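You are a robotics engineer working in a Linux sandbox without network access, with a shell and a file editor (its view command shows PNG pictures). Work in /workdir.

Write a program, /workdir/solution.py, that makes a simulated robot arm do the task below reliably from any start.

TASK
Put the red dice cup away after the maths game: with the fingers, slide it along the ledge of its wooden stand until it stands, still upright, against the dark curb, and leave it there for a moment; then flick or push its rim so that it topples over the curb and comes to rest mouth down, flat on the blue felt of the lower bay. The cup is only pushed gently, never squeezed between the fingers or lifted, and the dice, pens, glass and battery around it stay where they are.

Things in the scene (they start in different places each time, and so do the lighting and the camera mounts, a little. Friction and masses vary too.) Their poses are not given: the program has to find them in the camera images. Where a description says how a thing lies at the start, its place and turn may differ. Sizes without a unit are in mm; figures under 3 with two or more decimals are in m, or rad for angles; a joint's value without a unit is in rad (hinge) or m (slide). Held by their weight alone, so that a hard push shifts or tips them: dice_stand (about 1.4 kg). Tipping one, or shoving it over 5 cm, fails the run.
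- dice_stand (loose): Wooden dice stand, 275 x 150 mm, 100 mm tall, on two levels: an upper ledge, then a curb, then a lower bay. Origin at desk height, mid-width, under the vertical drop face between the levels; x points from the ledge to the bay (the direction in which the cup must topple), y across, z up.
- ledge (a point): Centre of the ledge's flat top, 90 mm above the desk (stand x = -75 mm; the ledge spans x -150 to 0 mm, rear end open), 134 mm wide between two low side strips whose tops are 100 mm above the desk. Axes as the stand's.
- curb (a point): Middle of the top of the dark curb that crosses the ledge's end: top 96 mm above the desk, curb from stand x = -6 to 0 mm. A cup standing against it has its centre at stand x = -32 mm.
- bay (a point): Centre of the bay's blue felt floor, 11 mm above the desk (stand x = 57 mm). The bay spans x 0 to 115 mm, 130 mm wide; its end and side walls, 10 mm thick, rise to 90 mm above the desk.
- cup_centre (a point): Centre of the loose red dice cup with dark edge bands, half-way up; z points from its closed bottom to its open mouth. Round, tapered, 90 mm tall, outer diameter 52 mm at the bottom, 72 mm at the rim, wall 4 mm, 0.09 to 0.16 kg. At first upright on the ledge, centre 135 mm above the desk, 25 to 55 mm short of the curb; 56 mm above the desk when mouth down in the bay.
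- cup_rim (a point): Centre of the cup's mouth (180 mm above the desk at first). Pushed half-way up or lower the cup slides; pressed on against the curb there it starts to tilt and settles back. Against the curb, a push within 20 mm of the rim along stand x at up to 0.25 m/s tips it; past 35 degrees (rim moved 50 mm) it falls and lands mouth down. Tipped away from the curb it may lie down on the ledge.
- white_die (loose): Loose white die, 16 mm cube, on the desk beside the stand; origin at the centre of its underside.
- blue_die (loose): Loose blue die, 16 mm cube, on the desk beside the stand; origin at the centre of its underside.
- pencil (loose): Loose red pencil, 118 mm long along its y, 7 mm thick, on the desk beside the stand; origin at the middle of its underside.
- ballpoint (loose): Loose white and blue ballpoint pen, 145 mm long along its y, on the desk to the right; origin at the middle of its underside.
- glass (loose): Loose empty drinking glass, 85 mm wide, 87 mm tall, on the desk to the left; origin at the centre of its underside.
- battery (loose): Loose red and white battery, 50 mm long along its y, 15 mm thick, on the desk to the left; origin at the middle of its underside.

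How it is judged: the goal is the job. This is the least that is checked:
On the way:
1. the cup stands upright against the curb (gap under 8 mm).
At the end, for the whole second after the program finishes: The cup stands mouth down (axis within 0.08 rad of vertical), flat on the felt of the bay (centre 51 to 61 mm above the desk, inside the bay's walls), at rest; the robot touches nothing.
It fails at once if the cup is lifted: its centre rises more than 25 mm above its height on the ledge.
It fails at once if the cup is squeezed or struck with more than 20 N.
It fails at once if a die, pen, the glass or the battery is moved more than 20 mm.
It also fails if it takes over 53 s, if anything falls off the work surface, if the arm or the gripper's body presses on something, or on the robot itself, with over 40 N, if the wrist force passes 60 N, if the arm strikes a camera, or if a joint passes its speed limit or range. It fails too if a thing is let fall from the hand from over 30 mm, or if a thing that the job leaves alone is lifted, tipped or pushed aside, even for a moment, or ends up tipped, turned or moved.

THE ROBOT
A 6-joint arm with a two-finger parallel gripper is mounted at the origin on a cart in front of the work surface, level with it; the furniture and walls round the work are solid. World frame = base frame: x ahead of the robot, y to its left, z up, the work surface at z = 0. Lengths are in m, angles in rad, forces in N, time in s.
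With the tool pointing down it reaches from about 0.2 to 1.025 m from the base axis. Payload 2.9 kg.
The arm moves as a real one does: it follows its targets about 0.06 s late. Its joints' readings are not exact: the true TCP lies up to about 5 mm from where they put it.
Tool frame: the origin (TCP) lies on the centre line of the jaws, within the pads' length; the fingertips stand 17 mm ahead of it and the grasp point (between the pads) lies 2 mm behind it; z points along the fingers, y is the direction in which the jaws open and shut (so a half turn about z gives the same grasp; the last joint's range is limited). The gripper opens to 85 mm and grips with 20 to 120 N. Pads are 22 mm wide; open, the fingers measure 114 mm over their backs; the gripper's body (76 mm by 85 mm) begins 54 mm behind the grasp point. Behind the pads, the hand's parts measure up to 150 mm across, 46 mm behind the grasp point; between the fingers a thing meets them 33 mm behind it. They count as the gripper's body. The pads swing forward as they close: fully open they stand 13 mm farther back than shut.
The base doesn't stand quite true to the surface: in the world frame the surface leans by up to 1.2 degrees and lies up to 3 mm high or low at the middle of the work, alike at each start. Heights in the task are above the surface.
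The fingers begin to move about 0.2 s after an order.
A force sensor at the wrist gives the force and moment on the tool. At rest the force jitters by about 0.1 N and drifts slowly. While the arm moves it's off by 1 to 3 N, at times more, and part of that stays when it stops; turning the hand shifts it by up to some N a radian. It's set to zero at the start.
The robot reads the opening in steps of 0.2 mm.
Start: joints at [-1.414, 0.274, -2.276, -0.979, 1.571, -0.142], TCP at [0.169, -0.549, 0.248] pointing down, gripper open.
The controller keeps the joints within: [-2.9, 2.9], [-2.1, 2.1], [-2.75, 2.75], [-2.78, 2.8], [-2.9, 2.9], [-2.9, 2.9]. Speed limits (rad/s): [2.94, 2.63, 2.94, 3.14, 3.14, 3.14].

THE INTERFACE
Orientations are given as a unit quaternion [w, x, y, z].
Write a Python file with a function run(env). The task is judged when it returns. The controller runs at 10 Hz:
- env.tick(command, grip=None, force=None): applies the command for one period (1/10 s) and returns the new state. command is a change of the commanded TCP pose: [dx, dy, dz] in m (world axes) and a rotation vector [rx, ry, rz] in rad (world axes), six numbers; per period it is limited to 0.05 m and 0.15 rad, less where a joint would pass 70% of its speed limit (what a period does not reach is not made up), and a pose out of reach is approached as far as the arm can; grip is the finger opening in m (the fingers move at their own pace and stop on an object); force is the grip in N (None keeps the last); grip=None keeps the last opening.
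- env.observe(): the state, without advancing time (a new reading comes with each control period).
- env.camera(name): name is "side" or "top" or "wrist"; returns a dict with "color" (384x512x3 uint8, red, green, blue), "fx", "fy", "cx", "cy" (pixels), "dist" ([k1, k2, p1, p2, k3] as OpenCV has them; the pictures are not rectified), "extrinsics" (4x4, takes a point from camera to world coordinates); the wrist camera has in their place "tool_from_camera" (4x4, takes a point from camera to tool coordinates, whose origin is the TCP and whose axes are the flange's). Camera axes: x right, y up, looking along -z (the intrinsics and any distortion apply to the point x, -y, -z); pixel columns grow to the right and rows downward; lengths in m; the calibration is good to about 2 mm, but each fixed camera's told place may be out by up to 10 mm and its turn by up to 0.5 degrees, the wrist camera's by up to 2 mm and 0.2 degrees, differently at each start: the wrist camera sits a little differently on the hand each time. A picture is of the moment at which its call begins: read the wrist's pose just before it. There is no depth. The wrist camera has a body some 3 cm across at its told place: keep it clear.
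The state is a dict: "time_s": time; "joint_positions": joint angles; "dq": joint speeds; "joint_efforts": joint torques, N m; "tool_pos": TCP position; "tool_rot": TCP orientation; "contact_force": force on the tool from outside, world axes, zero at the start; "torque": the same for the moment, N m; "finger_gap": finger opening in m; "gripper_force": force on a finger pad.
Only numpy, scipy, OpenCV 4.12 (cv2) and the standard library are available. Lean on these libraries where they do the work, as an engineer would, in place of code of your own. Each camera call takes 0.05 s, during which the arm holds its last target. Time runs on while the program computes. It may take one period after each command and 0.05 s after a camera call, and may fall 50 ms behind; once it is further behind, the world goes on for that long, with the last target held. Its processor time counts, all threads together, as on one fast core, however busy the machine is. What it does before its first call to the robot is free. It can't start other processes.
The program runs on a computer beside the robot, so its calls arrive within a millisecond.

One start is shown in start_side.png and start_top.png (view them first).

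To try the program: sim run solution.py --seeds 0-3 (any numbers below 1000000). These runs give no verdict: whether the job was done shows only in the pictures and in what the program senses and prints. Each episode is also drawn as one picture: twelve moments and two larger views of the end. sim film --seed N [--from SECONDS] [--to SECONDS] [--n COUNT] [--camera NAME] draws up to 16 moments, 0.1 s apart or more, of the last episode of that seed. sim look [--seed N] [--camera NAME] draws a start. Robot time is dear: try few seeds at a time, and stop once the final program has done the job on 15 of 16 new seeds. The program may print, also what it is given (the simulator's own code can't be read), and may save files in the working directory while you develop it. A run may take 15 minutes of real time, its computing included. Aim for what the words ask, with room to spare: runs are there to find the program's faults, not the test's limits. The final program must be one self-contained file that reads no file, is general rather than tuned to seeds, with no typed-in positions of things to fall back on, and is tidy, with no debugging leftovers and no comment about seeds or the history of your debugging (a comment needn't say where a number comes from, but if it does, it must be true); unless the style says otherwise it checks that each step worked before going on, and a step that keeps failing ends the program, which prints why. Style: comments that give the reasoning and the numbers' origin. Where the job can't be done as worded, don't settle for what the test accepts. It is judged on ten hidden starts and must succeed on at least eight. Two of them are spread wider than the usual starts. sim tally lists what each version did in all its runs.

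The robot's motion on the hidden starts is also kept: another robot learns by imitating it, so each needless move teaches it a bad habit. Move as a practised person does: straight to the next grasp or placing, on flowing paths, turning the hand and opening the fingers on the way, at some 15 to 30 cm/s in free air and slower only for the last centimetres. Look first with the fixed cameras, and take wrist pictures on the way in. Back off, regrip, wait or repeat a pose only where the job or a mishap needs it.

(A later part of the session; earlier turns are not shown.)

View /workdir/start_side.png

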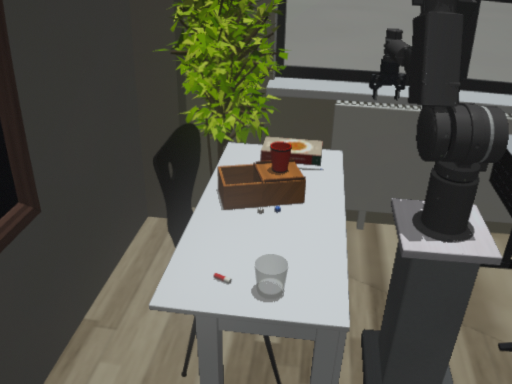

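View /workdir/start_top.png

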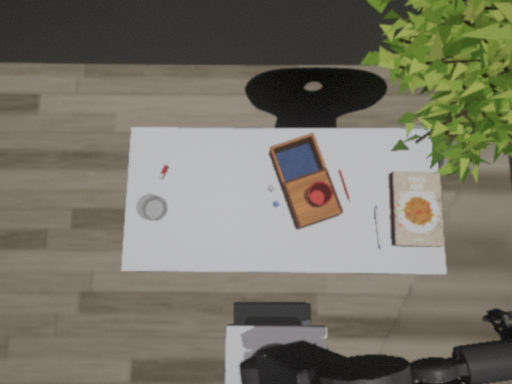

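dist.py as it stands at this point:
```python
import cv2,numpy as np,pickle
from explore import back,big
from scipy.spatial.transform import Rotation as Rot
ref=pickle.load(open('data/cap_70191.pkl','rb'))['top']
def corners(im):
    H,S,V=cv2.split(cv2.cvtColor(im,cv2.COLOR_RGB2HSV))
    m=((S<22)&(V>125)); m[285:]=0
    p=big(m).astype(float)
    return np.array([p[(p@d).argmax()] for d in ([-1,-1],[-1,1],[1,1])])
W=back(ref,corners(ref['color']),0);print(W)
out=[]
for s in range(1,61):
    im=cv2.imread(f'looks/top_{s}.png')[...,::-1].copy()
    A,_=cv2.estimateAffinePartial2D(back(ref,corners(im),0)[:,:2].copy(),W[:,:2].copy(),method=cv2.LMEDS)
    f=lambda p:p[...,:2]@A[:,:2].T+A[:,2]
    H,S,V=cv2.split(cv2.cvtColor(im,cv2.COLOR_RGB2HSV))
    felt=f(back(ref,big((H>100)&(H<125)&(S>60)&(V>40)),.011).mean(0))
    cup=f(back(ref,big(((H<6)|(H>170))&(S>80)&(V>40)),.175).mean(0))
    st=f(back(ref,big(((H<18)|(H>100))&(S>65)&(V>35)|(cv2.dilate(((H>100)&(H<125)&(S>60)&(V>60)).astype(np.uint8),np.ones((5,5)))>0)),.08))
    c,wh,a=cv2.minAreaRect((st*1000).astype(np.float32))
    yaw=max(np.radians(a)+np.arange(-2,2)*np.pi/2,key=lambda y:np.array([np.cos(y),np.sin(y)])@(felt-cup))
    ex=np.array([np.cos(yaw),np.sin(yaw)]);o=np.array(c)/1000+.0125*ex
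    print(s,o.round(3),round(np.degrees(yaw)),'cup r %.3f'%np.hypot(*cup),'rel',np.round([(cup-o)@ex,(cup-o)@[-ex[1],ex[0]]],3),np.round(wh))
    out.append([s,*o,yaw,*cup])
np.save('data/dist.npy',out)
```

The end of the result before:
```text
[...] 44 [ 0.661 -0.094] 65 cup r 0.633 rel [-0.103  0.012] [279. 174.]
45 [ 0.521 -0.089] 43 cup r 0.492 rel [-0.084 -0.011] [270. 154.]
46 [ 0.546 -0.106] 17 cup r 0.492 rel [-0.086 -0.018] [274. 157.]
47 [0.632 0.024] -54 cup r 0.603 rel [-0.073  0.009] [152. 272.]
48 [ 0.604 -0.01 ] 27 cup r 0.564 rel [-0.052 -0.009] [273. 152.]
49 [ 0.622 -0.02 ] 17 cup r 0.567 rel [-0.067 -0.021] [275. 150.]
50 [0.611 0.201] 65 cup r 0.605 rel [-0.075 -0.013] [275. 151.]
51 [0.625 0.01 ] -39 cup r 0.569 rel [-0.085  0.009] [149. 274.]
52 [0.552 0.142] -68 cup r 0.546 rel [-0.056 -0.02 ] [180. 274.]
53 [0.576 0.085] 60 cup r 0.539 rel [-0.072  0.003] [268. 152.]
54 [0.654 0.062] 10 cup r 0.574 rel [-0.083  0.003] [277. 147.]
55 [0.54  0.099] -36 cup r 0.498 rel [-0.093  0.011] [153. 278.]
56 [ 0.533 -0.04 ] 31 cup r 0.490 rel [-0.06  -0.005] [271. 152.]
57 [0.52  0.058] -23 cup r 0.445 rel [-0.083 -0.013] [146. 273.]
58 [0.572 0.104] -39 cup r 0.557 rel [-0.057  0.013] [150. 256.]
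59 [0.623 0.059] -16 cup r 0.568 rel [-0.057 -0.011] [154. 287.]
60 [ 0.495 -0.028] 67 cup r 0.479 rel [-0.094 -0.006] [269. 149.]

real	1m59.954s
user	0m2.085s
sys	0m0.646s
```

```bash
cd /workdir; cat > geo.py <<'E'
import numpy as np,pickle,cv2
from scipy.spatial.transform import Rotation as Rot
def ik(p,R):
    z=R[:,2];w=p-.21*z
    q1=np.arctan2(w[1],w[0])-np.arcsin(.0815/np.hypot(*w[:2]))
    o=np.array([np.cos(q1),np.sin(q1),0]);l=np.array([-o[1],o[0],0])
    th=np.arctan2(z@o,-z[2]);r=w@o-.2406*np.cos(th);h=w[2]-.2406*np.sin(th)-.3215
    q3=-np.arccos(np.clip((r*r+h*h-.458**2-.3667**2)/(2*.458*.3667),-1,1))
    q2=np.arctan2(r,h)-np.arctan2(-.3667*np.sin(q3),.458+.3667*np.cos(q3))
    z4=o*np.cos(th)+np.array([0,0,np.sin(th)])
    return np.array([q1,q2,q3,np.pi/2-th+q3-q2,np.arccos(-z@l),np.arctan2(-R[:,1]@z4,R[:,0]@z4)])
def seg(a,b,r,hw):
    P=[]
    for t in np.linspace(0,1,8):
        c=np.array(a)*(1-t)+np.array(b)*t
        for an in np.arange(8)*np.pi/4:
            for s in(1,-1):
                for x in (hw,0,-hw): P.append([x,s*(c[0]+r*np.cos(an)),17-(c[1]+r*np.sin(an))])
    return np.array(P)/1000
LINKS=np.vstack([seg((7.5,44.5),(13,100),6,19.5),seg((9,44.5),(25.5,51),6,13.5),seg((25.5,51),(55,88),6,13.5),
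  np.array([[38*np.cos(a),42.5*np.sin(a),z] for a in np.arange(24)*np.pi/12 for z in(-56,-80,-110)])/1000])
def hand(yaw,phi,th): return (Rot.from_euler('z',yaw)*Rot.from_euler('y',-.111)*Rot.from_euler('x',phi)*Rot.from_euler('y',-th)*Rot.from_euler('x',np.pi)).as_matrix()
def cupd(P):
    d=np.hypot(P[:,0],P[:,1])-(.026+np.clip(P[:,2],0,.09)/9);h=P[:,2]-.09
    return np.where(h>0,np.hypot(np.maximum(d,0),h),d).min()
if __name__=='__main__':
    d=pickle.load(open('data/ex_61.pkl','rb'));s,c=d['log'][-1]
    print(ik(s['tool_pos'],Rot.from_quat(np.roll(s['tool_rot'],-1)).as_matrix())-s['joint_positions'])
    im=cv2.resize(c['color'][...,::-1],None,fx=3,fy=3,interpolation=cv2.INTER_NEAREST);im=(255*(im/255)**.6).astype(np.uint8)
    T=np.linalg.inv(c['tool_from_camera']);P=np.vstack([LINKS[(LINKS[:,0]>.01)&(LINKS[:,1]>0)],[[.011,y,z] for y in(-.008,0,.008) for z in (.017,-.0205)]])
    X=(P@T[:3,:3].T+T[:3,3])*[1,-1,-1]
    for u in cv2.projectPoints(X,np.zeros(3),np.zeros(3),np.array([[c['fx'],0,c['cx']],[0,c['fy'],c['cy']],[0,0,1]]),np.array(c['dist']))[0][:,0]: cv2.circle(im,tuple((u*3+1).astype(int)),2,(0,255,0),-1)
    cv2.imwrite('pics/m.png',im)
    h=.036
    for phi in (0,20,30,40,50,55,60,65,70):
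        for th in range(-4,30):
            R=hand(0,np.radians(phi),np.radians(th));p=np.array([-.026-h/9,0,h])-R@[.011,0,.017]
            if cupd(LINKS@R.T+p)>.004 and th>=3:break
        o=[]
        for yaw in (-70,-50,-35,-20,-10,0,20,40,70):
          b=[]
          for sg in(1,-1):
            y=np.radians(yaw);R2=hand(y,sg*np.radians(phi),np.radians(th))
            for r in np.arange(.7,.25,-.005):
                q=ik(np.array([r-.052*np.cos(y),-.052*np.sin(y),.09+h])-R2@[.011,0,.017],R2)
                if q[2]<-2.73 or q[3]<-2.5:break
            b.append(round(r*1000))
          o.append(tuple(b))
        print(phi,th,'low %.3f'%(LINKS@R.T+p)[:,2].min(),o)
E
python3 geo.py
```

View /workdir/pics/m.png

```text
[-5.57639893e-05 -5.61451159e-04  2.29288087e-04  8.22986265e-04
 -1.29890115e-06 -6.44034598e-05]
0 18 low 0.058 [(465, 465), (505, 505), (545, 545), (585, 585), (595, 595), (600, 600), (565, 565), (535, 535), (460, 460)]
20 18 low 0.054 [(565, 360), (630, 445), (645, 495), (635, 520), (610, 565), (570, 605), (540, 650), (470, 640), (325, 525)]
30 16 low 0.050 [(645, 285), (685, 385), (680, 455), (635, 505), (585, 520), (555, 585), (505, 665), (390, 690), (255, 625)]
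40 12 low 0.044 [(700, 255), (700, 295), (690, 385), (610, 470), (560, 500), (540, 530), (425, 665), (285, 700), (255, 700)]
50 6 low 0.038 [(700, 255), (700, 255), (680, 275), (555, 390), (535, 455), (470, 495), (290, 635), (255, 700), (255, 700)]
55 3 low 0.032 [(700, 255), (700, 255), (665, 255), (550, 325), (500, 415), (395, 480), (255, 615), (255, 700), (255, 700)]
60 3 low 0.023 [(700, 255), (700, 255), (685, 255), (550, 275), (470, 380), (340, 465), (255, 630), (255, 700), (255, 700)]
65 3 low 0.014 [(700, 255), (700, 255), (700, 255), (540, 255), (410, 325), (280, 445), (255, 645), (255, 700), (255, 700)]
70 3 low 0.005 [(700, 255), (700, 255), (700, 255), (525, 255), (330, 255), (255, 410), (255, 670), (255, 700), (255, 700)]
```

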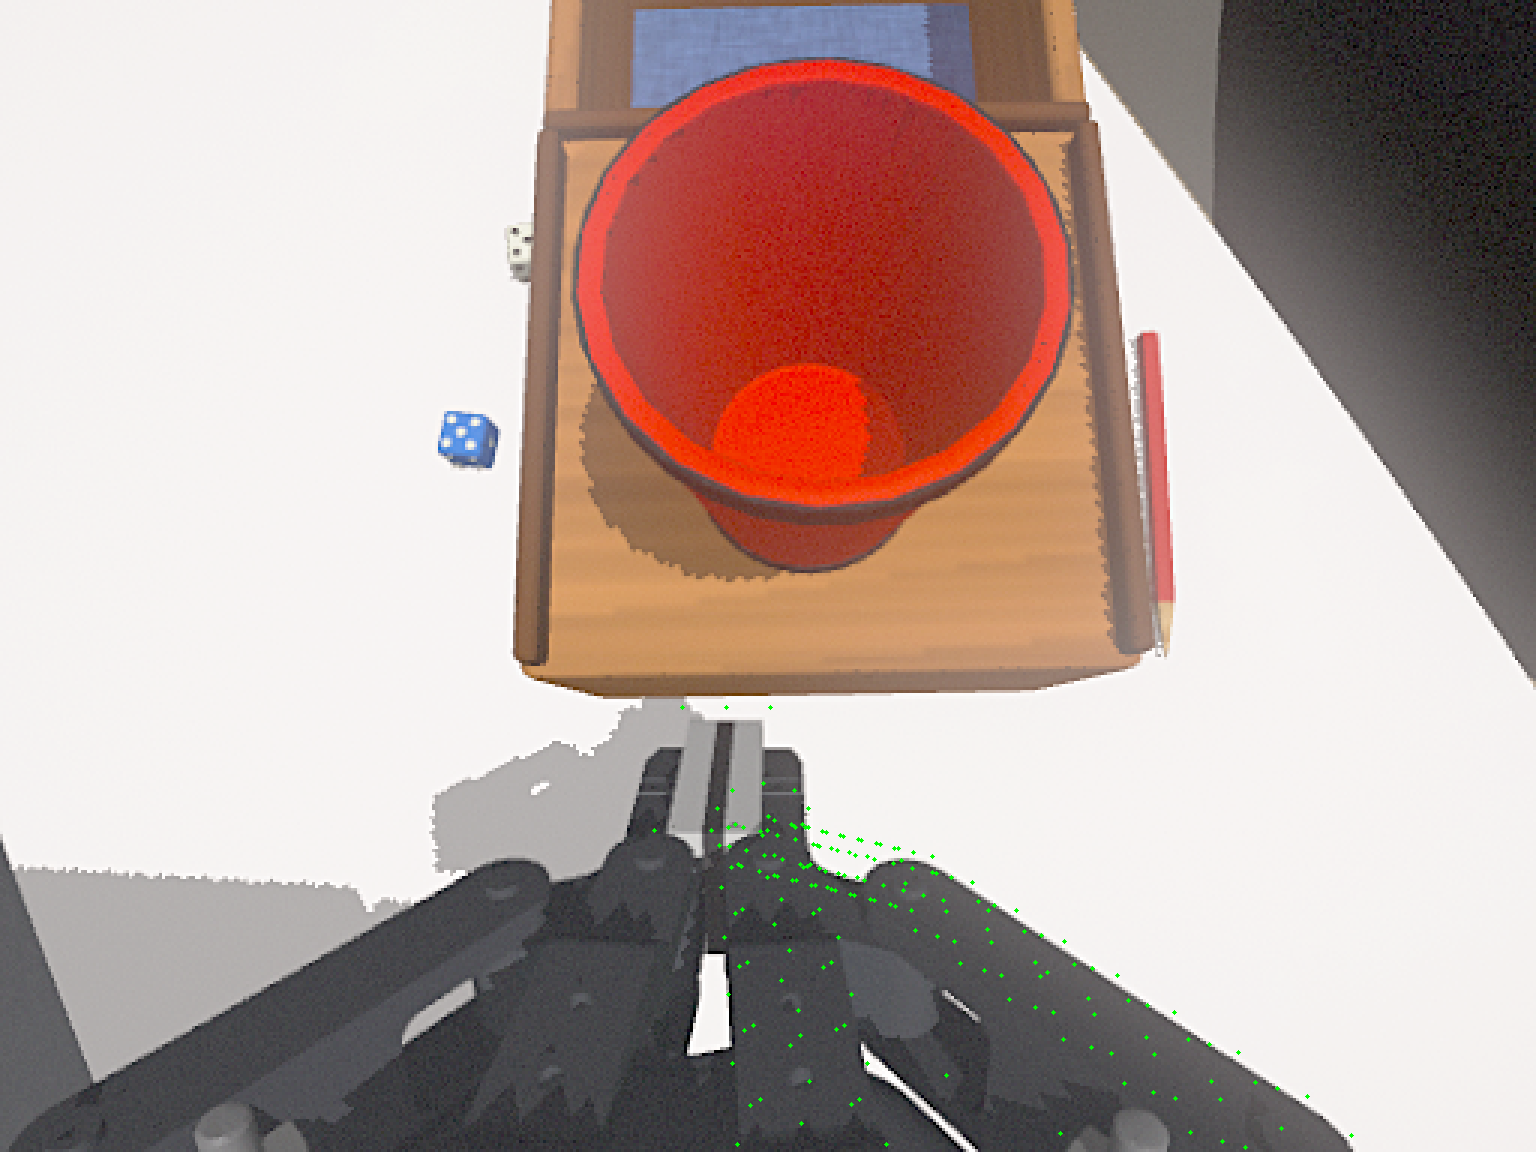

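```bash
cd /workdir; cat > solution.py <<'E'
"""Put the dice cup away: slide it to the curb, let it stand, topple it into the bay.

1. The top camera gives the stand and the cup to about 2 cm. Wrist pictures taken on
   the way in refine that. Both fit the known shapes to colour outlines.
2. The shut fingertips come down behind the cup and slide it, below half height, until
   it meets the curb. The cup flares upward, so the hand leans to keep its links off
   the rim; near the base the elbow cannot fold far enough for a lean along the push,
   so there the hand leans sideways instead.
3. While the cup stands alone, the hand rises to the rim and squares up.
4. The fingertips carry the rim along its arc about the curb, past the balance point.

Units are m, rad, N and s. Sizes of things are those of the task description.
"""
from dataclasses import dataclass

import cv2
import numpy as np
from scipy.interpolate import BSpline
from scipy.optimize import least_squares
from scipy.spatial.transform import Rotation, Slerp

cv2.setNumThreads(1)  # the processor time of all threads counts against the clock

# ---- The stand and the cup, in the stand's frame ----
LEDGE_Z, CURB_Z, FELT_Z = 0.090, 0.096, 0.011
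CURB_X = -0.006                      # the face that stops the cup
BAY_LENGTH, BAY_HALF_WIDTH = 0.115, 0.065
CUP_HEIGHT, CUP_BOTTOM_R, CUP_RIM_R = 0.090, 0.026, 0.036
CUP_TAPER = (CUP_RIM_R - CUP_BOTTOM_R) / CUP_HEIGHT
CUP_BAND = 0.005                     # height of the dark bottom band, judged from pictures
CUP_AT_CURB_X = CURB_X - CUP_BOTTOM_R
RIM_Z = LEDGE_Z + CUP_HEIGHT

# ---- The robot ----
PERIOD = 0.1
# Link lengths, from a least-squares fit of the reported TCP to the reported joints.
SHOULDER_Z, SHOULDER_SIDE, UPPER_ARM, FOREARM = 0.3215, 0.0815, 0.458, 0.3667
WRIST_LINK, HAND_LENGTH = 0.2406, 0.210
JOINT_LIMITS = np.array([2.9, 2.1, 2.75, 2.78, 2.9, 2.9])
JOINT_ROOM = np.array([0.3, 0.3, 0.08, 0.35, 0.3, 0.3])  # wanted; 0.08 at the elbow is 3 cm
# All paths are paths of the "tip": the middle of the shut fingertips' leading edge,
# half a pad's width to the camera's side of the TCP and 17 mm ahead of it.
TIP = np.array([0.011, 0.0, 0.017])

# ---- The moves ----
SLIDE_HEIGHT = 0.038                 # above the ledge: under half-way, so the cup slides
TOPPLE_HEIGHT = 0.078                # 12 mm under the rim, mid-way in the 20 mm that tip it
TOPPLE_ANGLE = np.radians(45)        # 10 degrees past the angle at which the cup falls
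STANDOFF = 0.020                     # behind the wall: the rim's 6 mm overhang, and room
TRAVEL_Z = RIM_Z + 0.075             # the leaning hand hangs up to 25 mm lower than the tip
GATE_Z = RIM_Z + 0.020               # no lower than this on the top camera's word alone
FREE_SPEED, NEAR_SPEED = 0.30, 0.15
SLIDE_SPEED, CREEP_SPEED, TOPPLE_SPEED = 0.05, 0.01, 0.10
ACCELERATION = 0.5
CURB_FORCE = 2.0                     # rise that means "curb": sliding takes under 1 N
BUMP_FORCE = 10.0                    # well over the sensor's 3 N error, half the cup's limit
GAP_OK = 0.003                       # "against the curb", as far as a picture can tell
TRIES = 3


class Failure(Exception):
    """A step did not work and the job cannot go on."""


def smoothstep(u):
    u = np.clip(u, 0.0, 1.0)
    return u * u * (3 - 2 * u)


def cup_radius(height):
    return CUP_BOTTOM_R + CUP_TAPER * height


def box(xs, ys, zs, bevel=0.0):
    """Vertices of a box whose edges are cut back by `bevel`."""
    corners = np.array([[x, y, z] for x in xs for y in ys for z in zs])
    inward = bevel * np.sign(corners.mean(0) - corners)
    return np.vstack([corners + inward * (1 - axis) for axis in np.eye(3)])


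def ring(radius, z):
    a = np.linspace(0, 2 * np.pi, 36, endpoint=False)
    return np.c_[radius * np.cos(a), radius * np.sin(a), np.full(len(a), z)]


# Convex pieces whose outlines are fitted to the pictures. The wood's edges are rounded.
STAND_PARTS = [box((-0.150, 0.125), (-0.075, 0.075), (0.0, LEDGE_Z), 0.0015),
               box((-0.150, 0.0), (0.067, 0.075), (0.080, 0.100), 0.0015),
               box((-0.150, 0.0), (-0.075, -0.067), (0.080, 0.100), 0.0015)]
# The felt shows where the floor, the bay's mouth and the view past the curb overlap.
FELT_WINDOWS = [box((0, BAY_LENGTH), (-BAY_HALF_WIDTH, BAY_HALF_WIDTH), (FELT_Z,)),
                box((0, BAY_LENGTH), (-BAY_HALF_WIDTH, BAY_HALF_WIDTH), (LEDGE_Z,)),
                box((0, 0.15), (-0.1, 0.1), (CURB_Z,))]
# The red part of the cup, standing on the ledge and mouth down on the felt.
CUP_UPRIGHT = np.vstack([ring(cup_radius(CUP_BAND), LEDGE_Z + CUP_BAND), ring(CUP_RIM_R, RIM_Z)])
CUP_DOWN = np.vstack([ring(cup_radius(CUP_HEIGHT - CUP_BAND), FELT_Z + CUP_BAND),
                      ring(CUP_BOTTOM_R, FELT_Z + CUP_HEIGHT)])
# The shut fingers and their links in the tool frame, to mask them in wrist pictures.
HAND_PARTS = [box((-0.014, 0.014), (-0.018, 0.018), (-0.030, 0.019)),
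              np.vstack([box((-0.02, 0.02), (-0.035, 0.035), (-0.024,)),
                         box((-0.03, 0.02), (-0.075, 0.075), (-0.075,))])]


@dataclass
class Scene:
    """values: stand x, y, z, heading, lean about world x and y; cup x, y on the stand."""
    values: np.ndarray

    def __post_init__(self):
        self.heading = self.values[3]
        self.cup = self.values[6:]
        self.gap = CUP_AT_CURB_X - self.cup[0]
        self.axes = (cv2.Rodrigues(np.array([*self.values[4:6], 0.0]))[0]
                     @ cv2.Rodrigues(np.array([0.0, 0.0, self.heading]))[0])

    def world(self, points):
        return np.asarray(points) @ self.axes.T + self.values[:3]

    def cup_points(self, shape):
        return self.world(shape + [*self.cup, 0.0])

    def behind_cup(self, height, distance=0.0):
        """The point `distance` behind the upright cup's wall, `height` above the ledge."""
        return self.world([self.cup[0] - cup_radius(height) - distance, self.cup[1],
                           LEDGE_Z + height])

    def with_cup_x(self, x):
        return Scene(np.r_[self.values[:6], x, self.cup[1]])


# ======================================================================== seeing

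def disc(size):
    return cv2.getStructuringElement(cv2.MORPH_ELLIPSE, (size, size))


def morph(mask, operation, size):
    return cv2.morphologyEx(mask.astype(np.uint8), operation, disc(size)) > 0


def grown(mask, pixels):
    return morph(mask, cv2.MORPH_DILATE, 2 * pixels + 1)


def largest_blob(mask, what):
    count, labels, stats, _ = cv2.connectedComponentsWithStats(mask.astype(np.uint8))
    if count < 2:
        raise Failure(f"cannot see {what}")
    return labels == 1 + stats[1:, cv2.CC_STAT_AREA].argmax()


def blobs_in(mask, region):
    """The blobs of `mask` that lie in `region` with a good part of their area."""
    count, labels, stats, _ = cv2.connectedComponentsWithStats(mask.astype(np.uint8))
    area = stats[:, cv2.CC_STAT_AREA]
    keep = (np.bincount(labels[region], minlength=count) > 0.3 * area) & (area > 60)
    keep[0] = False
    return keep[labels]


def outline(mask):
    contours, _ = cv2.findContours(mask.astype(np.uint8), cv2.RETR_EXTERNAL, cv2.CHAIN_APPROX_NONE)
    return np.vstack([c[:, 0] for c in contours] + [np.empty((0, 2), np.int32)])


def hull_distance(vertices, points):
    """Signed distance of 2-D points from the convex hull of `vertices`, positive outside."""
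    hull = vertices[cv2.convexHull(vertices.astype(np.float32), returnPoints=False)[:, 0]]
    edges = np.diff(hull, axis=0, append=hull[:1])
    normals = edges[:, ::-1] * [1, -1] / (np.hypot(*edges.T)[:, None] + 1e-12)
    return (normals @ points.T - (normals * hull).sum(1)[:, None]).max(0)


def pose_matrix(position, rotation):
    pose = np.eye(4)
    pose[:3, :3], pose[:3, 3] = rotation.as_matrix(), position
    return pose


def image_plane(pose, points):
    """Undistorted image coordinates, at unit focal length, for a camera at `pose`."""
    local = (points - pose[:3, 3]) @ pose[:3, :3] * [1, -1, -1]
    return local[:, :2] / np.maximum(local[:, 2:], 0.01)


class View:
    """One picture, with its camera's pose, sorted into the scene's colours."""

    def __init__(self, shot, tool_pose=None):
        self.matrix = np.array([[shot["fx"], 0, shot["cx"]], [0, shot["fy"], shot["cy"]], [0, 0, 1]])
        self.distortion = np.asarray(shot["dist"], float)
        self.focal = shot["fx"]
        # OpenCV hues in the pictures: cup 1, wood 9 to 14, felt 110. Their saturation is
        # about 100 or more even in hazy light; the desk has next to none.
        hue, saturation, value = cv2.split(cv2.cvtColor(shot["color"], cv2.COLOR_RGB2HSV))
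        coloured = (saturation > 65) & (value > 20)
        self.shape = hue.shape
        self.usable = np.pad(np.ones(np.subtract(self.shape, 6), bool), 3)
        if tool_pose is None:
            self.pose = np.asarray(shot["extrinsics"])
        else:
            self.mount = np.asarray(shot["tool_from_camera"])
            self.pose = tool_pose @ self.mount
            for part in HAND_PARTS:
                self.usable &= ~self.region(part, self.mount)
        self.red = morph(coloured & ((hue < 6) | (hue > 168)) & self.usable, cv2.MORPH_OPEN, 3)
        self.blue = morph((saturation > 45) & (value > 20) & (hue > 98) & (hue < 130)
                          & self.usable, cv2.MORPH_OPEN, 5)
        self.wood = morph(coloured & (hue >= 6) & (hue < 22) & self.usable, cv2.MORPH_OPEN, 3)
        self.desk = morph((saturation < 40) & (value > 70), cv2.MORPH_OPEN, 5)

    def pixels(self, points, pose):
        # Clipped, because the lens model folds back far outside the picture.
        rays = np.c_[np.clip(image_plane(pose, points), -1.5, 1.5), np.ones(len(points))]
        return cv2.projectPoints(rays, np.zeros(3), np.zeros(3), self.matrix, self.distortion)[0][:, 0]

    def region(self, points, pose):
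        """Mask of the pixels that a convex piece covers."""
        hull = cv2.convexHull(self.pixels(points, pose).round().astype(np.int32))
        return cv2.fillConvexPoly(np.zeros(self.shape, np.uint8), hull, 1) > 0

    def undistort(self, pixels):
        if len(pixels) == 0:
            return np.empty((0, 2))
        return cv2.undistortPoints(pixels.astype(float)[:, None], self.matrix, self.distortion)[:, 0]

    def on_plane(self, mask, z):
        """World x, y of the pixels of `mask`, taken to lie at height z."""
        flat = self.undistort(np.argwhere(mask)[:, ::-1])
        rays = np.c_[flat, np.ones(len(flat))] * [1, -1, -1] @ self.pose[:3, :3].T
        return self.pose[:2, 3] + rays[:, :2] * (z - self.pose[2, 3]) / rays[:, 2:]

    def outlines(self, scene, cup_shape):
        """Points on the outlines of the cup, the felt and the stand, near where expected."""
        def pick(pixels, valid):
            pixels = pixels[(valid & clear)[pixels[:, 1], pixels[:, 0]]]
            return self.undistort(pixels[::max(1, len(pixels) // 70)])

        clear = ~grown(~self.usable, 2)
        cup = outline(blobs_in(self.red, self.region(scene.cup_points(cup_shape), self.pose)))
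        if len(cup):  # the dark band splits the cup in two; only the joint outline counts
            cup = cup[hull_distance(cup, cup) > -1.5]
        felt = blobs_in(self.blue, self.region(scene.world(FELT_WINDOWS[1]), self.pose))
        body = self.region(scene.world(STAND_PARTS[0]), self.pose)
        # The floor is wooden too, so wood counts only within 3 cm of the expected stand.
        near = self.region(scene.world(box((-0.18, 0.155), (-0.105, 0.105), (0, 0.1))), self.pose)
        stand = blobs_in(morph((self.wood | self.red | felt) & near, cv2.MORPH_CLOSE, 3), body)
        off_cup = ~grown(self.red, 3)
        return (pick(cup, True), pick(outline(felt), off_cup),
                pick(outline(stand), off_cup & grown(self.desk, 3)))


# How far a picture may be expected to move each value of the scene. The top camera cannot
# judge height or lean; a wrist picture can, and may find the top camera 2 cm out.
TOP_SPREAD = np.array([0.03, 0.03, 0.0003, 0.3, 0.001, 0.001, 0.03, 0.03])
WRIST_SPREAD = np.array([0.01, 0.01, 0.003, 0.02, 0.005, 0.005, 0.005, 0.005])


def fit_scene(view, guess, spread, cup_shape=CUP_UPRIGHT):
    """Fit the stand and the cup to a picture. None if the shapes do not explain it."""
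    cup, felt, stand = view.outlines(guess, cup_shape)
    if len(cup) < 25 or len(felt) + len(stand) < 40:
        return None

    def errors(scene):
        def distances(parts, points):
            return [hull_distance(image_plane(view.pose, scene.world(p)), points) for p in parts]
        # In pixels. The centres of a blob's border pixels lie half a pixel inside its edge.
        return 0.5 + view.focal * np.concatenate([
            hull_distance(image_plane(view.pose, scene.cup_points(cup_shape)), cup),
            np.max(distances(FELT_WINDOWS, felt), axis=0),
            np.min(distances(STAND_PARTS, stand), axis=0)])

    def residuals(step):
        return np.concatenate([errors(Scene(guess.values + step * spread)), step])

    step = np.zeros(len(spread))
    for loss in ("soft_l1", "cauchy"):  # pull in from afar, then ignore stray outlines
        step = least_squares(residuals, step, loss=loss, f_scale=1.5, ftol=2e-3, max_nfev=14).x
    scene = Scene(guess.values + step * spread)
    close = np.abs(errors(scene)) < 2.0
    return scene if close[:len(cup)].mean() > 0.75 and close[len(cup):].mean() > 0.6 else None


def find_scene(view):
    """The scene from the top camera, with no prior idea of where things are."""
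    felt = view.on_plane(largest_blob(view.blue, "the blue felt"), FELT_Z).mean(0)
    # The opening drops the thin red things: the pencil, the battery, a book's spine.
    red = largest_blob(morph(view.red, cv2.MORPH_OPEN, 7), "the red cup")
    cup = view.on_plane(red, RIM_Z).mean(0)
    along = felt - cup
    distance = np.linalg.norm(along)
    origin = felt - along / distance * BAY_LENGTH / 2
    scene = Scene(np.array([*origin, 0, np.arctan2(along[1], along[0]), 0, 0,
                            BAY_LENGTH / 2 - distance, 0]))
    return fit_scene(view, scene, TOP_SPREAD)


# ====================================================================== planning

def joint_angles(tips, rotations):
    """Closed-form inverse kinematics, in the elbow-up posture in which the arm starts."""
    x, y, z = rotations.as_matrix().transpose(2, 1, 0)
    wrist = (tips - rotations.apply(TIP)).T - HAND_LENGTH * z
    q1 = np.arctan2(wrist[1], wrist[0]) - np.arcsin(np.minimum(SHOULDER_SIDE / np.hypot(*wrist[:2]), 1))
    c, s = np.cos(q1), np.sin(q1)
    pitch = np.arctan2(z[0] * c + z[1] * s, -z[2])  # of the wrist link, square to the hand
    link = np.array([c * np.cos(pitch), s * np.cos(pitch), np.sin(pitch)])
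    out = wrist[0] * c + wrist[1] * s - WRIST_LINK * np.cos(pitch)
    up = wrist[2] - WRIST_LINK * np.sin(pitch) - SHOULDER_Z
    fold = np.arccos(np.clip((out**2 + up**2 - UPPER_ARM**2 - FOREARM**2)
                             / (2 * UPPER_ARM * FOREARM), -1, 1))
    q2 = np.arctan2(out, up) - np.arctan2(FOREARM * np.sin(fold), UPPER_ARM + FOREARM * np.cos(fold))
    # A forearm that would end behind the shoulder counts as folded all the way.
    fold = np.where(out > 0, fold, np.pi)
    return np.c_[q1, q2, -fold, np.pi / 2 - pitch - fold - q2,
                 np.arccos(np.clip(z[0] * s - z[1] * c, -1, 1)),
                 np.arctan2(-(y * link).sum(0), (x * link).sum(0))]


def curve(controls, count=200):
    """A path along the control polygon with its corners rounded."""
    inner = np.linspace(0, 1, len(controls) - 1)
    return BSpline(np.r_[0, 0, inner, 1, 1], np.array(controls), 2)(np.linspace(0, 1, count))


def arc_length(points):
    return np.r_[0, np.cumsum(np.linalg.norm(np.diff(points, axis=0), axis=1))]


def turning(first, last, shares):
    return Slerp([0, 1], Rotation.concatenate([first, last]))(shares)


@dataclass
class Path:
    """Closely spaced tip positions, hand orientations and speed limits."""
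    tips: np.ndarray
    rotations: Rotation
    speeds: np.ndarray

    def room(self):
        """Least distance of a joint from its limit, as a share of what is wanted (max. 1)."""
        angles = joint_angles(self.tips, self.rotations)
        return min(1.0, ((JOINT_LIMITS - np.abs(angles)) / JOINT_ROOM).min())

    def timed(self, first_speed=0.0, last_speed=0.0):
        """One (tip, orientation) per period, within the speed and acceleration limits."""
        # A radian of turning counts as the distance by which it swings the wrist.
        turns = (self.rotations[1:] * self.rotations[:-1].inv()).as_rotvec()
        moves = np.c_[np.diff(self.tips, axis=0), HAND_LENGTH * turns]
        steps = np.linalg.norm(moves, axis=1) + 1e-9
        bend = np.linalg.norm(np.diff(moves / steps[:, None], axis=0), axis=1) / steps[1:]
        speed = np.r_[first_speed, np.minimum(self.speeds[1:-1], np.sqrt(ACCELERATION / (bend + 1e-9))),
                      last_speed]
        for i, step in enumerate(steps):
            speed[i + 1] = min(speed[i + 1], (speed[i]**2 + 2 * ACCELERATION * step)**0.5)
        for i in reversed(range(len(steps))):
            speed[i] = min(speed[i], (speed[i + 1]**2 + 2 * ACCELERATION * steps[i])**0.5)
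        times = np.r_[0, np.cumsum(2 * steps / (speed[1:] + speed[:-1]))]
        ticks = np.linspace(0, times[-1], int(np.ceil(times[-1] / PERIOD)) + 1)[1:]
        tips = np.column_stack([np.interp(ticks, times, axis) for axis in self.tips.T])
        return list(zip(tips, Slerp(times, self.rotations)(ticks)))


def roomiest(paths, what):
    """The first of `paths` that leaves the joints all the room wanted, or else the best."""
    best, best_room = None, 0.0
    for path in paths:
        room = path.room()
        if room >= 1.0:
            return path
        if room > best_room:
            best, best_room = path, room
    if best is None:
        raise Failure(f"the arm cannot reach {what}")
    return best


def hand_orientation(scene, side, lead):
    """Hand with its camera ahead and the tip's edge flat against the cup's wall.

    The fingers stand `lead` degrees off the wall, tips first, and are swung `side` degrees
    about the wall's normal; neither changes the direction in which the edge pushes.
    """
    return (Rotation.from_euler("ZY", [scene.heading, -np.arctan(CUP_TAPER)])
            * Rotation.from_euler("XYX", [side, -lead, 180], degrees=True))


def steady_path(tips, rotation, speeds):
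    return Path(tips, Rotation.from_quat(np.tile(rotation.as_quat(), (len(tips), 1))),
                np.broadcast_to(speeds, len(tips)))


def slide_orientation(scene):
    """The least sideways lean with which the arm can come down behind the cup and slide it."""
    low = scene.behind_cup(SLIDE_HEIGHT, STANDOFF)
    end = scene.with_cup_x(CUP_AT_CURB_X).behind_cup(SLIDE_HEIGHT)
    tips = np.vstack([np.linspace([*low[:2], GATE_Z], low, 5), np.linspace(low, end, 3)])

    def leaning(side):
        # The leads keep a model of the shut hand's links 4 mm or more off the cup: the
        # farther the hand swings aside, the more the round wall falls away from it.
        lead = np.interp(abs(side), [20, 30, 40, 50, 55, 60], [19, 17, 13, 7, 4, 3])
        return steady_path(tips, hand_orientation(scene, side, lead), SLIDE_SPEED)

    # Beyond 65 degrees the lower finger's links would come too near the ledge's side strip.
    sides = sorted(range(-65, 66, 5), key=lambda side: abs(side - 1))
    return roomiest(map(leaning, sides), "behind the cup").rotations[0]


def approach_path(tip, rotation, scene):
    """Across at a safe height, turning on the way, down behind the cup and into the push."""
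    goal = slide_orientation(scene)
    low = scene.behind_cup(SLIDE_HEIGHT, STANDOFF)
    above = np.array([*low[:2], TRAVEL_Z])

    def bowed(bow):
        # The straight line may pass too near the base for the elbow: bow it outward.
        middle = (tip + above) / 2
        middle[:2] *= 1 + bow / np.linalg.norm(middle[:2])
        middle[2] = TRAVEL_Z
        back = middle - above
        before = above + back * min(0.7, 0.14 / (np.linalg.norm(back) + 1e-9))
        tips = curve([tip, middle, before, above, low + [0, 0, 0.02], low,
                      scene.behind_cup(SLIDE_HEIGHT, STANDOFF / 2)])
        across = arc_length(tips[:, :2])
        rotations = turning(rotation, goal, smoothstep(across / across[tips[:, 2] > GATE_Z][-1]))
        return Path(tips, rotations, np.interp(tips[:, 2], [RIM_Z, GATE_Z], [NEAR_SPEED, FREE_SPEED]))

    # No bow can give more room than the end of the path has; take the least that does as well.
    paths = [bowed(bow) for bow in np.arange(0, 0.21, 0.025)]
    rooms = np.array([path.room() for path in paths])
    return roomiest([paths[np.argmax(rooms > rooms.max() - 0.05)]], "across to the stand")


def rise_path(tip, rotation, scene):
    """Back off the cup, up to behind its rim, squaring the hand up once clear of the wall.

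    With the tip's edge level, the push stays in the cup's plane of symmetry as it tilts.
    At the rim the links are above the cup, so the hand may even lean back to gain reach.
    """
    height = (tip - scene.values[:3]) @ scene.axes[:, 2] - LEDGE_Z
    tips = curve([tip, scene.behind_cup(height, STANDOFF),
                  scene.behind_cup((height + TOPPLE_HEIGHT) / 2, STANDOFF),
                  scene.behind_cup(TOPPLE_HEIGHT, STANDOFF),
                  scene.behind_cup(TOPPLE_HEIGHT, 0.7 * STANDOFF)], 80)
    shares = smoothstep(np.linspace(-0.25, 1, len(tips)))
    paths = (Path(tips, turning(rotation, hand_orientation(scene, side, lead), shares),
                  np.full(len(tips), 0.2))
             for side in (0, 10, -10, 20, -20) for lead in range(15, -26, -5))
    return roomiest(paths, "the cup's rim")


def topple_path(tip, rotation, scene):
    """Up to the wall under the rim, then along that spot's own arc about the curb's edge.

    The pads then need not slip on the wall, where their friction would hold the cup down.
    """
    touch = scene.behind_cup(TOPPLE_HEIGHT)
    pivot = scene.world([CURB_X, scene.cup[1], CURB_Z])
    spot = scene.with_cup_x(CUP_AT_CURB_X).behind_cup(TOPPLE_HEIGHT)
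    angles = np.linspace(0, TOPPLE_ANGLE, 7)[1:]
    arc = pivot + Rotation.from_rotvec(np.outer(angles, scene.axes[:, 1])).apply(spot - pivot)
    # The stroke runs out upward, away from the cup's bottom, which swings up behind it.
    away = arc[-1] + scene.axes @ [0.010, 0, 0]
    return steady_path(curve([tip, touch, *arc, away, away + [0, 0, 0.025]]), rotation, TOPPLE_SPEED)


# ======================================================================== acting

class Arm:
    """Sends absolute tip poses as the controller's steps and watches for trouble."""

    def __init__(self, env):
        self.env = env
        self.state = env.observe()
        self.rotation = Rotation.from_quat(np.roll(self.state["tool_rot"], -1))
        self.tcp = np.array(self.state["tool_pos"])
        self.tip = self.tcp + self.rotation.apply(TIP)

    def step(self, tip, rotation):
        tcp = tip - rotation.apply(TIP)
        move = np.r_[tcp - self.tcp, (rotation * self.rotation.inv()).as_rotvec()]
        self.state = self.env.tick(move, grip=0.0, force=20)  # shut fingers cannot squeeze
        self.tip, self.tcp, self.rotation = tip, tcp, rotation
        if np.linalg.norm(self.state["contact_force"]) > BUMP_FORCE:
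            self.env.tick(-move)
            raise Failure("the hand met something that does not give way")
        # The arm trails its target by less than one step unless something holds it back.
        if np.linalg.norm(self.state["tool_pos"] - tcp) > np.linalg.norm(move[:3]) + 0.015:
            raise Failure("the arm does not follow its path")

    def follow(self, poses):
        for tip, rotation in poses:
            self.step(tip, rotation)

    def hold(self, seconds):
        self.follow([(self.tip, self.rotation)] * round(seconds / PERIOD))

    def tool_pose(self):
        state = self.env.observe()
        return pose_matrix(state["tool_pos"], Rotation.from_quat(np.roll(state["tool_rot"], -1)))

    def snap(self):
        """A wrist picture and the tool pose of its moment: the arguments of View."""
        pose = self.tool_pose()
        return self.env.camera("wrist"), pose


def survey(env):
    for _ in range(TRIES):
        scene = find_scene(View(env.camera("top")))
        if scene is not None:
            return scene
    raise Failure("the top camera shows no stand with an upright cup on it")


def approach(arm, scene, lens):
    """Bring the tip behind the cup, bending the path to what the wrist camera finds.

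    `lens` is any wrist view; it serves to tell when the cup will be in the picture.
    """
    def cup_in_sight():
        camera = arm.tool_pose() @ lens.mount
        cup = scene.cup_points(CUP_UPRIGHT)
        pixels = lens.pixels(cup, camera)
        # Within 0.3 m a pixel is a millimetre or less.
        return (np.linalg.norm(cup.mean(0) - camera[:3, 3]) < 0.3
                and (pixels > 0).all() and (pixels < lens.shape[::-1]).all())

    poses = approach_path(arm.tip, arm.rotation, scene).timed(last_speed=SLIDE_SPEED)
    gate = max(i for i, (tip, _) in enumerate(poses) if tip[2] > GATE_Z)
    planned = scene.behind_cup(SLIDE_HEIGHT)
    shift, picture, seen = np.zeros(3), None, False
    i, waited, next_picture = 0, 0, 0.0
    while i < len(poses):
        # Each period takes up half of the correction that is still owed, 6 mm at most.
        owed = scene.behind_cup(SLIDE_HEIGHT) - planned - shift
        shift = shift + owed * min(0.5, 0.006 / (np.linalg.norm(owed) + 1e-9))
        arm.step(poses[i][0] + shift, poses[i][1])
        if picture is not None:  # fitted a period after it is taken, so as not to stall the arm
            found = fit_scene(View(*picture), scene, WRIST_SPREAD)
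            scene, seen, picture = found or scene, seen or found is not None, None
        elif i <= gate and arm.state["time_s"] >= next_picture and (i == gate or cup_in_sight()):
            picture, next_picture = arm.snap(), arm.state["time_s"] + 0.4
        if i == gate and (not seen or np.linalg.norm(
                scene.behind_cup(SLIDE_HEIGHT) - planned - shift) > STANDOFF / 2):
            waited += 1
            if waited * PERIOD > 2.0:
                raise Failure("the wrist camera does not find the cup on the stand")
        else:
            i += 1
    return scene


def slide(arm, scene):
    """Push the cup along the ledge, creeping at the end until the curb is felt.

    The push ends a little past the expected place at the latest; a light cup may then
    tilt a few degrees without being felt, and settles back.
    """
    creep, overrun = 0.003, 0.003  # either side of the expected place: the pictures' error
    forward = scene.axes[:, 0]
    at_curb = scene.with_cup_x(CUP_AT_CURB_X).behind_cup(SLIDE_HEIGHT)
    tips = np.linspace(arm.tip, at_curb + overrun * forward, 100)
    speeds = np.interp((at_curb - tips) @ forward, [creep, creep + 0.01], [CREEP_SPEED, SLIDE_SPEED])
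    pushes = []
    for tip, rotation in steady_path(tips, arm.rotation, speeds).timed(SLIDE_SPEED, CREEP_SPEED):
        arm.step(tip, rotation)
        pushes.append(-arm.state["contact_force"] @ forward)
        # The sensor's zero wanders as the arm moves: compare with the readings just before.
        if (at_curb - tip) @ forward < 2 * creep and pushes[-1] - np.median(pushes[-8:]) > CURB_FORCE:
            break


def look_for_cup(arm, guesses):
    """The first of the (scene, cup shape) guesses that a wrist picture bears out, refined."""
    for attempt in range(TRIES):
        arm.hold(0.5 if attempt else 0.0)  # the cup may still have been rocking
        view = View(*arm.snap())
        for guess, shape in guesses:
            scene = fit_scene(view, guess, np.r_[WRIST_SPREAD[:6], 0.02, 0.02], shape)
            if scene is not None:
                return scene, shape
    return None, None


def stand_cup_at_curb(arm, scene, lens):
    """Ends with the cup seen upright against the curb and the tip behind its rim."""
    for _ in range(TRIES):
        scene = approach(arm, scene, lens)
        slide(arm, scene)
        scene = scene.with_cup_x(CUP_AT_CURB_X)
        poses = rise_path(arm.tip, arm.rotation, scene).timed()
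        arm.follow(poses)
        arm.hold(max(PERIOD, 1.4 - len(poses) * PERIOD))  # the cup's moment of standing alone
        scene, _ = look_for_cup(arm, [(scene, CUP_UPRIGHT)])
        if scene is None:
            raise Failure("the cup is not seen upright on the ledge after the slide")
        if scene.gap < GAP_OK:
            return scene
    raise Failure(f"the cup still stands {1000 * scene.gap:.0f} mm short of the curb")


def topple(arm, scene):
    """Ends with the cup seen mouth down on the felt."""
    for _ in range(TRIES):
        start = (arm.tip, arm.rotation)
        poses = topple_path(*start, scene).timed()
        arm.follow(poses)
        arm.hold(0.6)  # the cup falls and settles
        scene, shape = look_for_cup(arm, [(scene.with_cup_x(BAY_LENGTH / 2), CUP_DOWN),
                                          (scene, CUP_UPRIGHT)])
        if scene is None:
            raise Failure("the cup is seen neither mouth down in the bay nor upright on the ledge")
        if shape is CUP_DOWN:
            return
        # It has settled back: return over its mouth to behind the rim.
        behind = scene.behind_cup(TOPPLE_HEIGHT, STANDOFF)
        above = np.array([*behind[:2], arm.tip[2]])
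        tips = curve([arm.tip, (arm.tip + above) / 2, above, behind])
        arm.follow(steady_path(tips, arm.rotation, NEAR_SPEED).timed())
    raise Failure("the cup keeps settling back on the ledge")


def run(env):
    try:
        arm = Arm(env)
        scene = survey(env)
        scene = stand_cup_at_curb(arm, scene, View(*arm.snap()))
        topple(arm, scene)
        print("Done: the cup stands mouth down in the bay.")
    except Failure as failure:
        print(f"Stopped: {failure}.")
E
cat > tv.py <<'E'
import pickle,glob,time,numpy as np,cv2
from solution import *
np.set_printoptions(suppress=True,linewidth=160,precision=1)
def show(sc): return None if sc is None else (sc.values*[1e3,1e3,1e3,57.3,57.3,57.3,1e3,1e3], sc.behind_cup(.038)*1e3)
def tp(s): return pose_matrix(s['tool_pos'],Rotation.from_quat(np.roll(s['tool_rot'],-1)))
if __name__=='__main__':
  for f in glob.glob('data/ex_*'):
    d=pickle.load(open(f,'rb'));t=time.process_time();sc=find_scene(View(d['top']));print(f,show(sc),time.process_time()-t)
    for s,c in d['log']:
        if c:
            t=time.process_time();v=View(c,tp(s));t1=time.process_time()-t;r=fit_scene(v,sc,WRIST_SPREAD);print('  ',show(r),round(t1,3),round(time.process_time()-t,3))
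  ref=pickle.load(open('data/cap_70191.pkl','rb'))['top']
  for s in range(1,61):
    sc=find_scene(View(dict(ref,color=cv2.imread(f'looks/top_{s}.png')[...,::-1].copy())));print(s,sc and show(sc)[0])
E
OPENBLAS_NUM_THREADS=1 python3 tv.py
```

```text
data/ex_343.pkl (array([552.5,  48.2,  -0.1, -17.1,   0. ,   0. , -65.5,  10.7]), array([464.3,  86.7, 127.9])) 0.04736010599999996
   (array([555. ,  54.5,  -3.6, -17.3,   0.5,  -0.5, -66.3,  12.9]), array([465.5,  94.5, 123.9])) 0.002 0.028
   (array([553.3,  52.3,  -0.4, -17. ,   0.6,  -0.3, -65.2,  12.4]), array([465.1,  90.8, 127.5])) 0.002 0.028
   (array([553.3,  52. ,  -0.1, -16.9,   0.5,  -0.1, -65. ,  12. ]), array([465.4,  90. , 128. ])) 0.002 0.026
   (array([553.8,  51.8,  -0.6, -16.7,   0.3,  -0.2, -64.9,  12.1]), array([465.8,  89.9, 127.4])) 0.002 0.025
   (array([554.3,  51.5,  -1.3, -16.6,   0.3,  -0.3, -64.6,  12.5]), array([466.4,  90.1, 126.4])) 0.001 0.031
   (array([554.4,  51.3,  -1. , -17.1,  -0.2,  -0.4, -63.8,  10.6]), array([466.7,  89.5, 126.2])) 0.001 0.031
   (array([554.5,  51.3,  -1.3, -16.9,  -0.1,  -0.4, -64. ,  11.2]), array([466.7,  89.6, 126.1])) 0.001 0.031
   (array([554.2,  51.2,  -1.7, -17. ,  -0.1,  -0.3, -64.3,  11. ]), array([466.4,  89.6, 125.8])) 0.002 0.033
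data/ex_61.pkl (array([649. ,  44.9,  -0.1,  61.8,   0. ,   0. , -98.5,   5.4]), array([583.4, -66. , 127.9])) 0.0396301859999999
   (array([659.5,  36.9,  -4.3,  62.1,   0. ,  -0. , -98.8,   5.6]), array([594. , -74.4, 123.6])) 0.002 0.031
   (array([660. ,  37.1,  -6.5,  62. ,  -0. ,  -0.1, -98.5,   5.2]), array([594.7, -74.2, 121.4])) 0.002 0.033
   (array([658.7,  35.1,  -3. ,  62.2,   0.1,   0.2, -99.2,   5.7]), array([593.7, -76.9, 125. ])) 0.002 0.037
   (array([658.9,  34.3,  -2.4,  62.2,   0.3,   0.1, -98.3,   5.7]), array([594.1, -77.4, 125.1])) 0.002 0.031
   (array([658.9,  33.7,  -1.7,  62.3,   0.1,   0.1, -99. ,   5.7]), array([593.8, -78.3, 126.1])) 0.002 0.031
   (array([659.2,  33.1,  -1.4,  62.3,   0.1,   0. , -98.7,   6. ]), array([593.9, -78.4, 126.4])) 0.002 0.036
   (array([659.1,  33.3,  -1.5,  62.2,   0.2,   0. , -98.7,   6. ]), array([593.9, -78.4, 126.2])) 0.002 0.033
   (array([ 659.1,   32.7,   -1.7,   62.7,   -0.4,    0.2, -100.1,    6.8]), array([593.6, -78.9, 127.4])) 0.002 0.038
1 [649.   44.9  -0.1  61.8   0.    0.  -98.5   5.4]
2 [599.2  25.8 -59.3 -55.1   0.    0.  -87.2  -5. ]
3 [584.  -28.5  -0.2  10.4  -0.    0.  -73.3   9.8]
4 [569.6 -17.6  -0.3 -57.4  -0.    0.  -93.   13. ]
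5 [571.1 154.7  -0.3 -28.7   0.    0.  -88.3   3.9]
6 [537.8  60.7  -0.3 -20.1  -0.    0.1 -60.9   9.9]
7 [537.5 220.3  -0.1 -38.    0.   -0.  -68.2 -11. ]
8 [514.7 131.2  -0.4  43.7   0.    0.  -67.9   7.6]
9 [555.7 -40.6  -0.3  32.1  -0.    0.  -45.3 -11.2]
10 [591.4 -60.8  -0.4 -46.8   0.    0.  -70.4  -2. ]
11 [517.   95.   -0.2 -66.8   0.    0.  -90.4  -1.8]
12 [509.   51.   -0.4 -46.5   0.    0.  -83.7   6.5]
13 [607.8  -3.1  -0.2 -32.5  -0.   -0.  -74.3   8.7]
14 [ 500.6 -109.    -0.2   49.1   -0.     0.   -88.     6.2]
15 [575.1  56.9  -0.3 -67.2   0.    0.  -60.6  -1.7]
16 [ 516.  -108.2   -0.3  -22.4    0.     0.   -94.4   17.2]
17 [608.4  29.7  -0.2 -18.2   0.    0.  -62.5  -7.5]
18 [465.9 -56.3  -0.3 -61.6   0.    0.  -82.9   2.3]
19 [608.9  38.5  -0.2 -60.1   0.    0.  -65.5  -3.3]
20 [505.3  96.2  -0.3   3.3   0.    0.  -80.2 -16.6]
21 [544.4 146.8 -80.3 -59.6   0.    0.  -97.4  -7.1]
22 [592.5  34.4  -0.3  18.8  -0.    0.  -56.9   2.9]
23 [641.4 -37.  -65.7 -55.3   0.    0.  -93.3   2.8]
24 [492.8 -89.7  -0.2  -0.5  -0.    0.  -76.8  -6.2]
25 None
26 [544.4  -6.1  -0.3  28.7  -0.    0.  -68.4   3.8]
27 [621.7 -71.8  -0.3 -26.8   0.    0.  -73.9   6.1]
28 [ 494.1  230.9   -0.2  -61.     0.     0.  -102.8    9. ]
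29 [553.7 -59.5  -0.2 -33.3   0.    0.  -64.8 -12.5]
30 [655.3  71.1 -77.   10.8   0.    0.  -85.8   7.2]
31 [ 546.5 -123.2   -0.4   -0.5   -0.     0.   -71.9    9.9]
32 [593.  119.8  -0.2 -25.    0.    0.  -51.2 -18.5]
33 [585.7  66.5  -0.7 -40.9   0.    0.  -71.4   5.4]
34 [523.9  59.   -0.3  21.5   0.    0.  -92.3  15.1]
35 [503.4  76.7  -0.3  59.4  -0.    0.1 -66.8  -1.4]
36 [ 450.7 -111.3   -0.3  -17.1   -0.     0.   -61.9   -0.1]
37 [504.2 -69.6  -0.3  25.7  -0.    0.  -77.5   8.7]
38 [ 541.6 -106.1   -0.3   11.6   -0.     0.   -69.2   -5.5]
39 [618.9  14.9  -0.2 -26.6   0.    0.  -71.7   2. ]
40 [ 602.1   27.6   -0.2  -70.8    0.     0.  -103.9    8.5]
41 [535.4  15.3  -0.2  42.6  -0.    0.  -91.3  -5.2]
42 [554.9  70.2  -0.3  21.9   0.    0.1 -87.7   3.9]
43 [479.  -75.4  -0.2  47.7   0.    0.  -98.6 -11.4]
44 [ 638.5 -111.9   -0.3   65.     0.     0.   -96.7   13.6]
45 [ 491.  -100.5   -0.3   43.4   -0.     0.   -81.9   -6.8]
46 [ 535.8 -128.3   -0.2   16.5   -0.     0.1  -84.2  -14.3]
47 [626.6  -6.1  -0.2 -53.9  -0.   -0.  -74.5   7.1]
48 [568.2 -27.2  -0.3  26.5  -0.    0.  -47.7  -6.8]
49 [591.3 -40.2  -0.2  15.2  -0.    0.  -65.6 -16.2]
50 [591.3 180.4  -0.2  63.7  -0.    0.  -73.   -9. ]
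51 [618.8  21.1  -0.2 -39.9   0.   -0.  -86.6   7.9]
52 [521.  138.5  -0.3 -68.8   0.    0.  -53.7 -10.6]
53 [564.   41.6  -0.3  57.7  -0.    0.  -70.3   5.7]
54 [ 644.5   54.7 -100.3    9.3   -0.     0.   -85.5    4.6]
55 [508.8 108.   -0.2 -29.8   0.    0.  -90.7   9. ]
56 [506.6 -37.4  -0.3  31.1  -0.    0.  -57.5  -2.3]
57 [477.1  33.   -0.3 -27.6   0.    0.1 -81.6 -13.8]
58 [571.8 120.1  -0.3 -42.1   0.    0.  -62.4   6.6]
59 [581.8  86.8  -0.3 -10.8  -0.    0.  -54.3 -11.4]
60 [481.1 -58.3  -0.2  65.5  -0.    0.  -93.5  -4. ]
```

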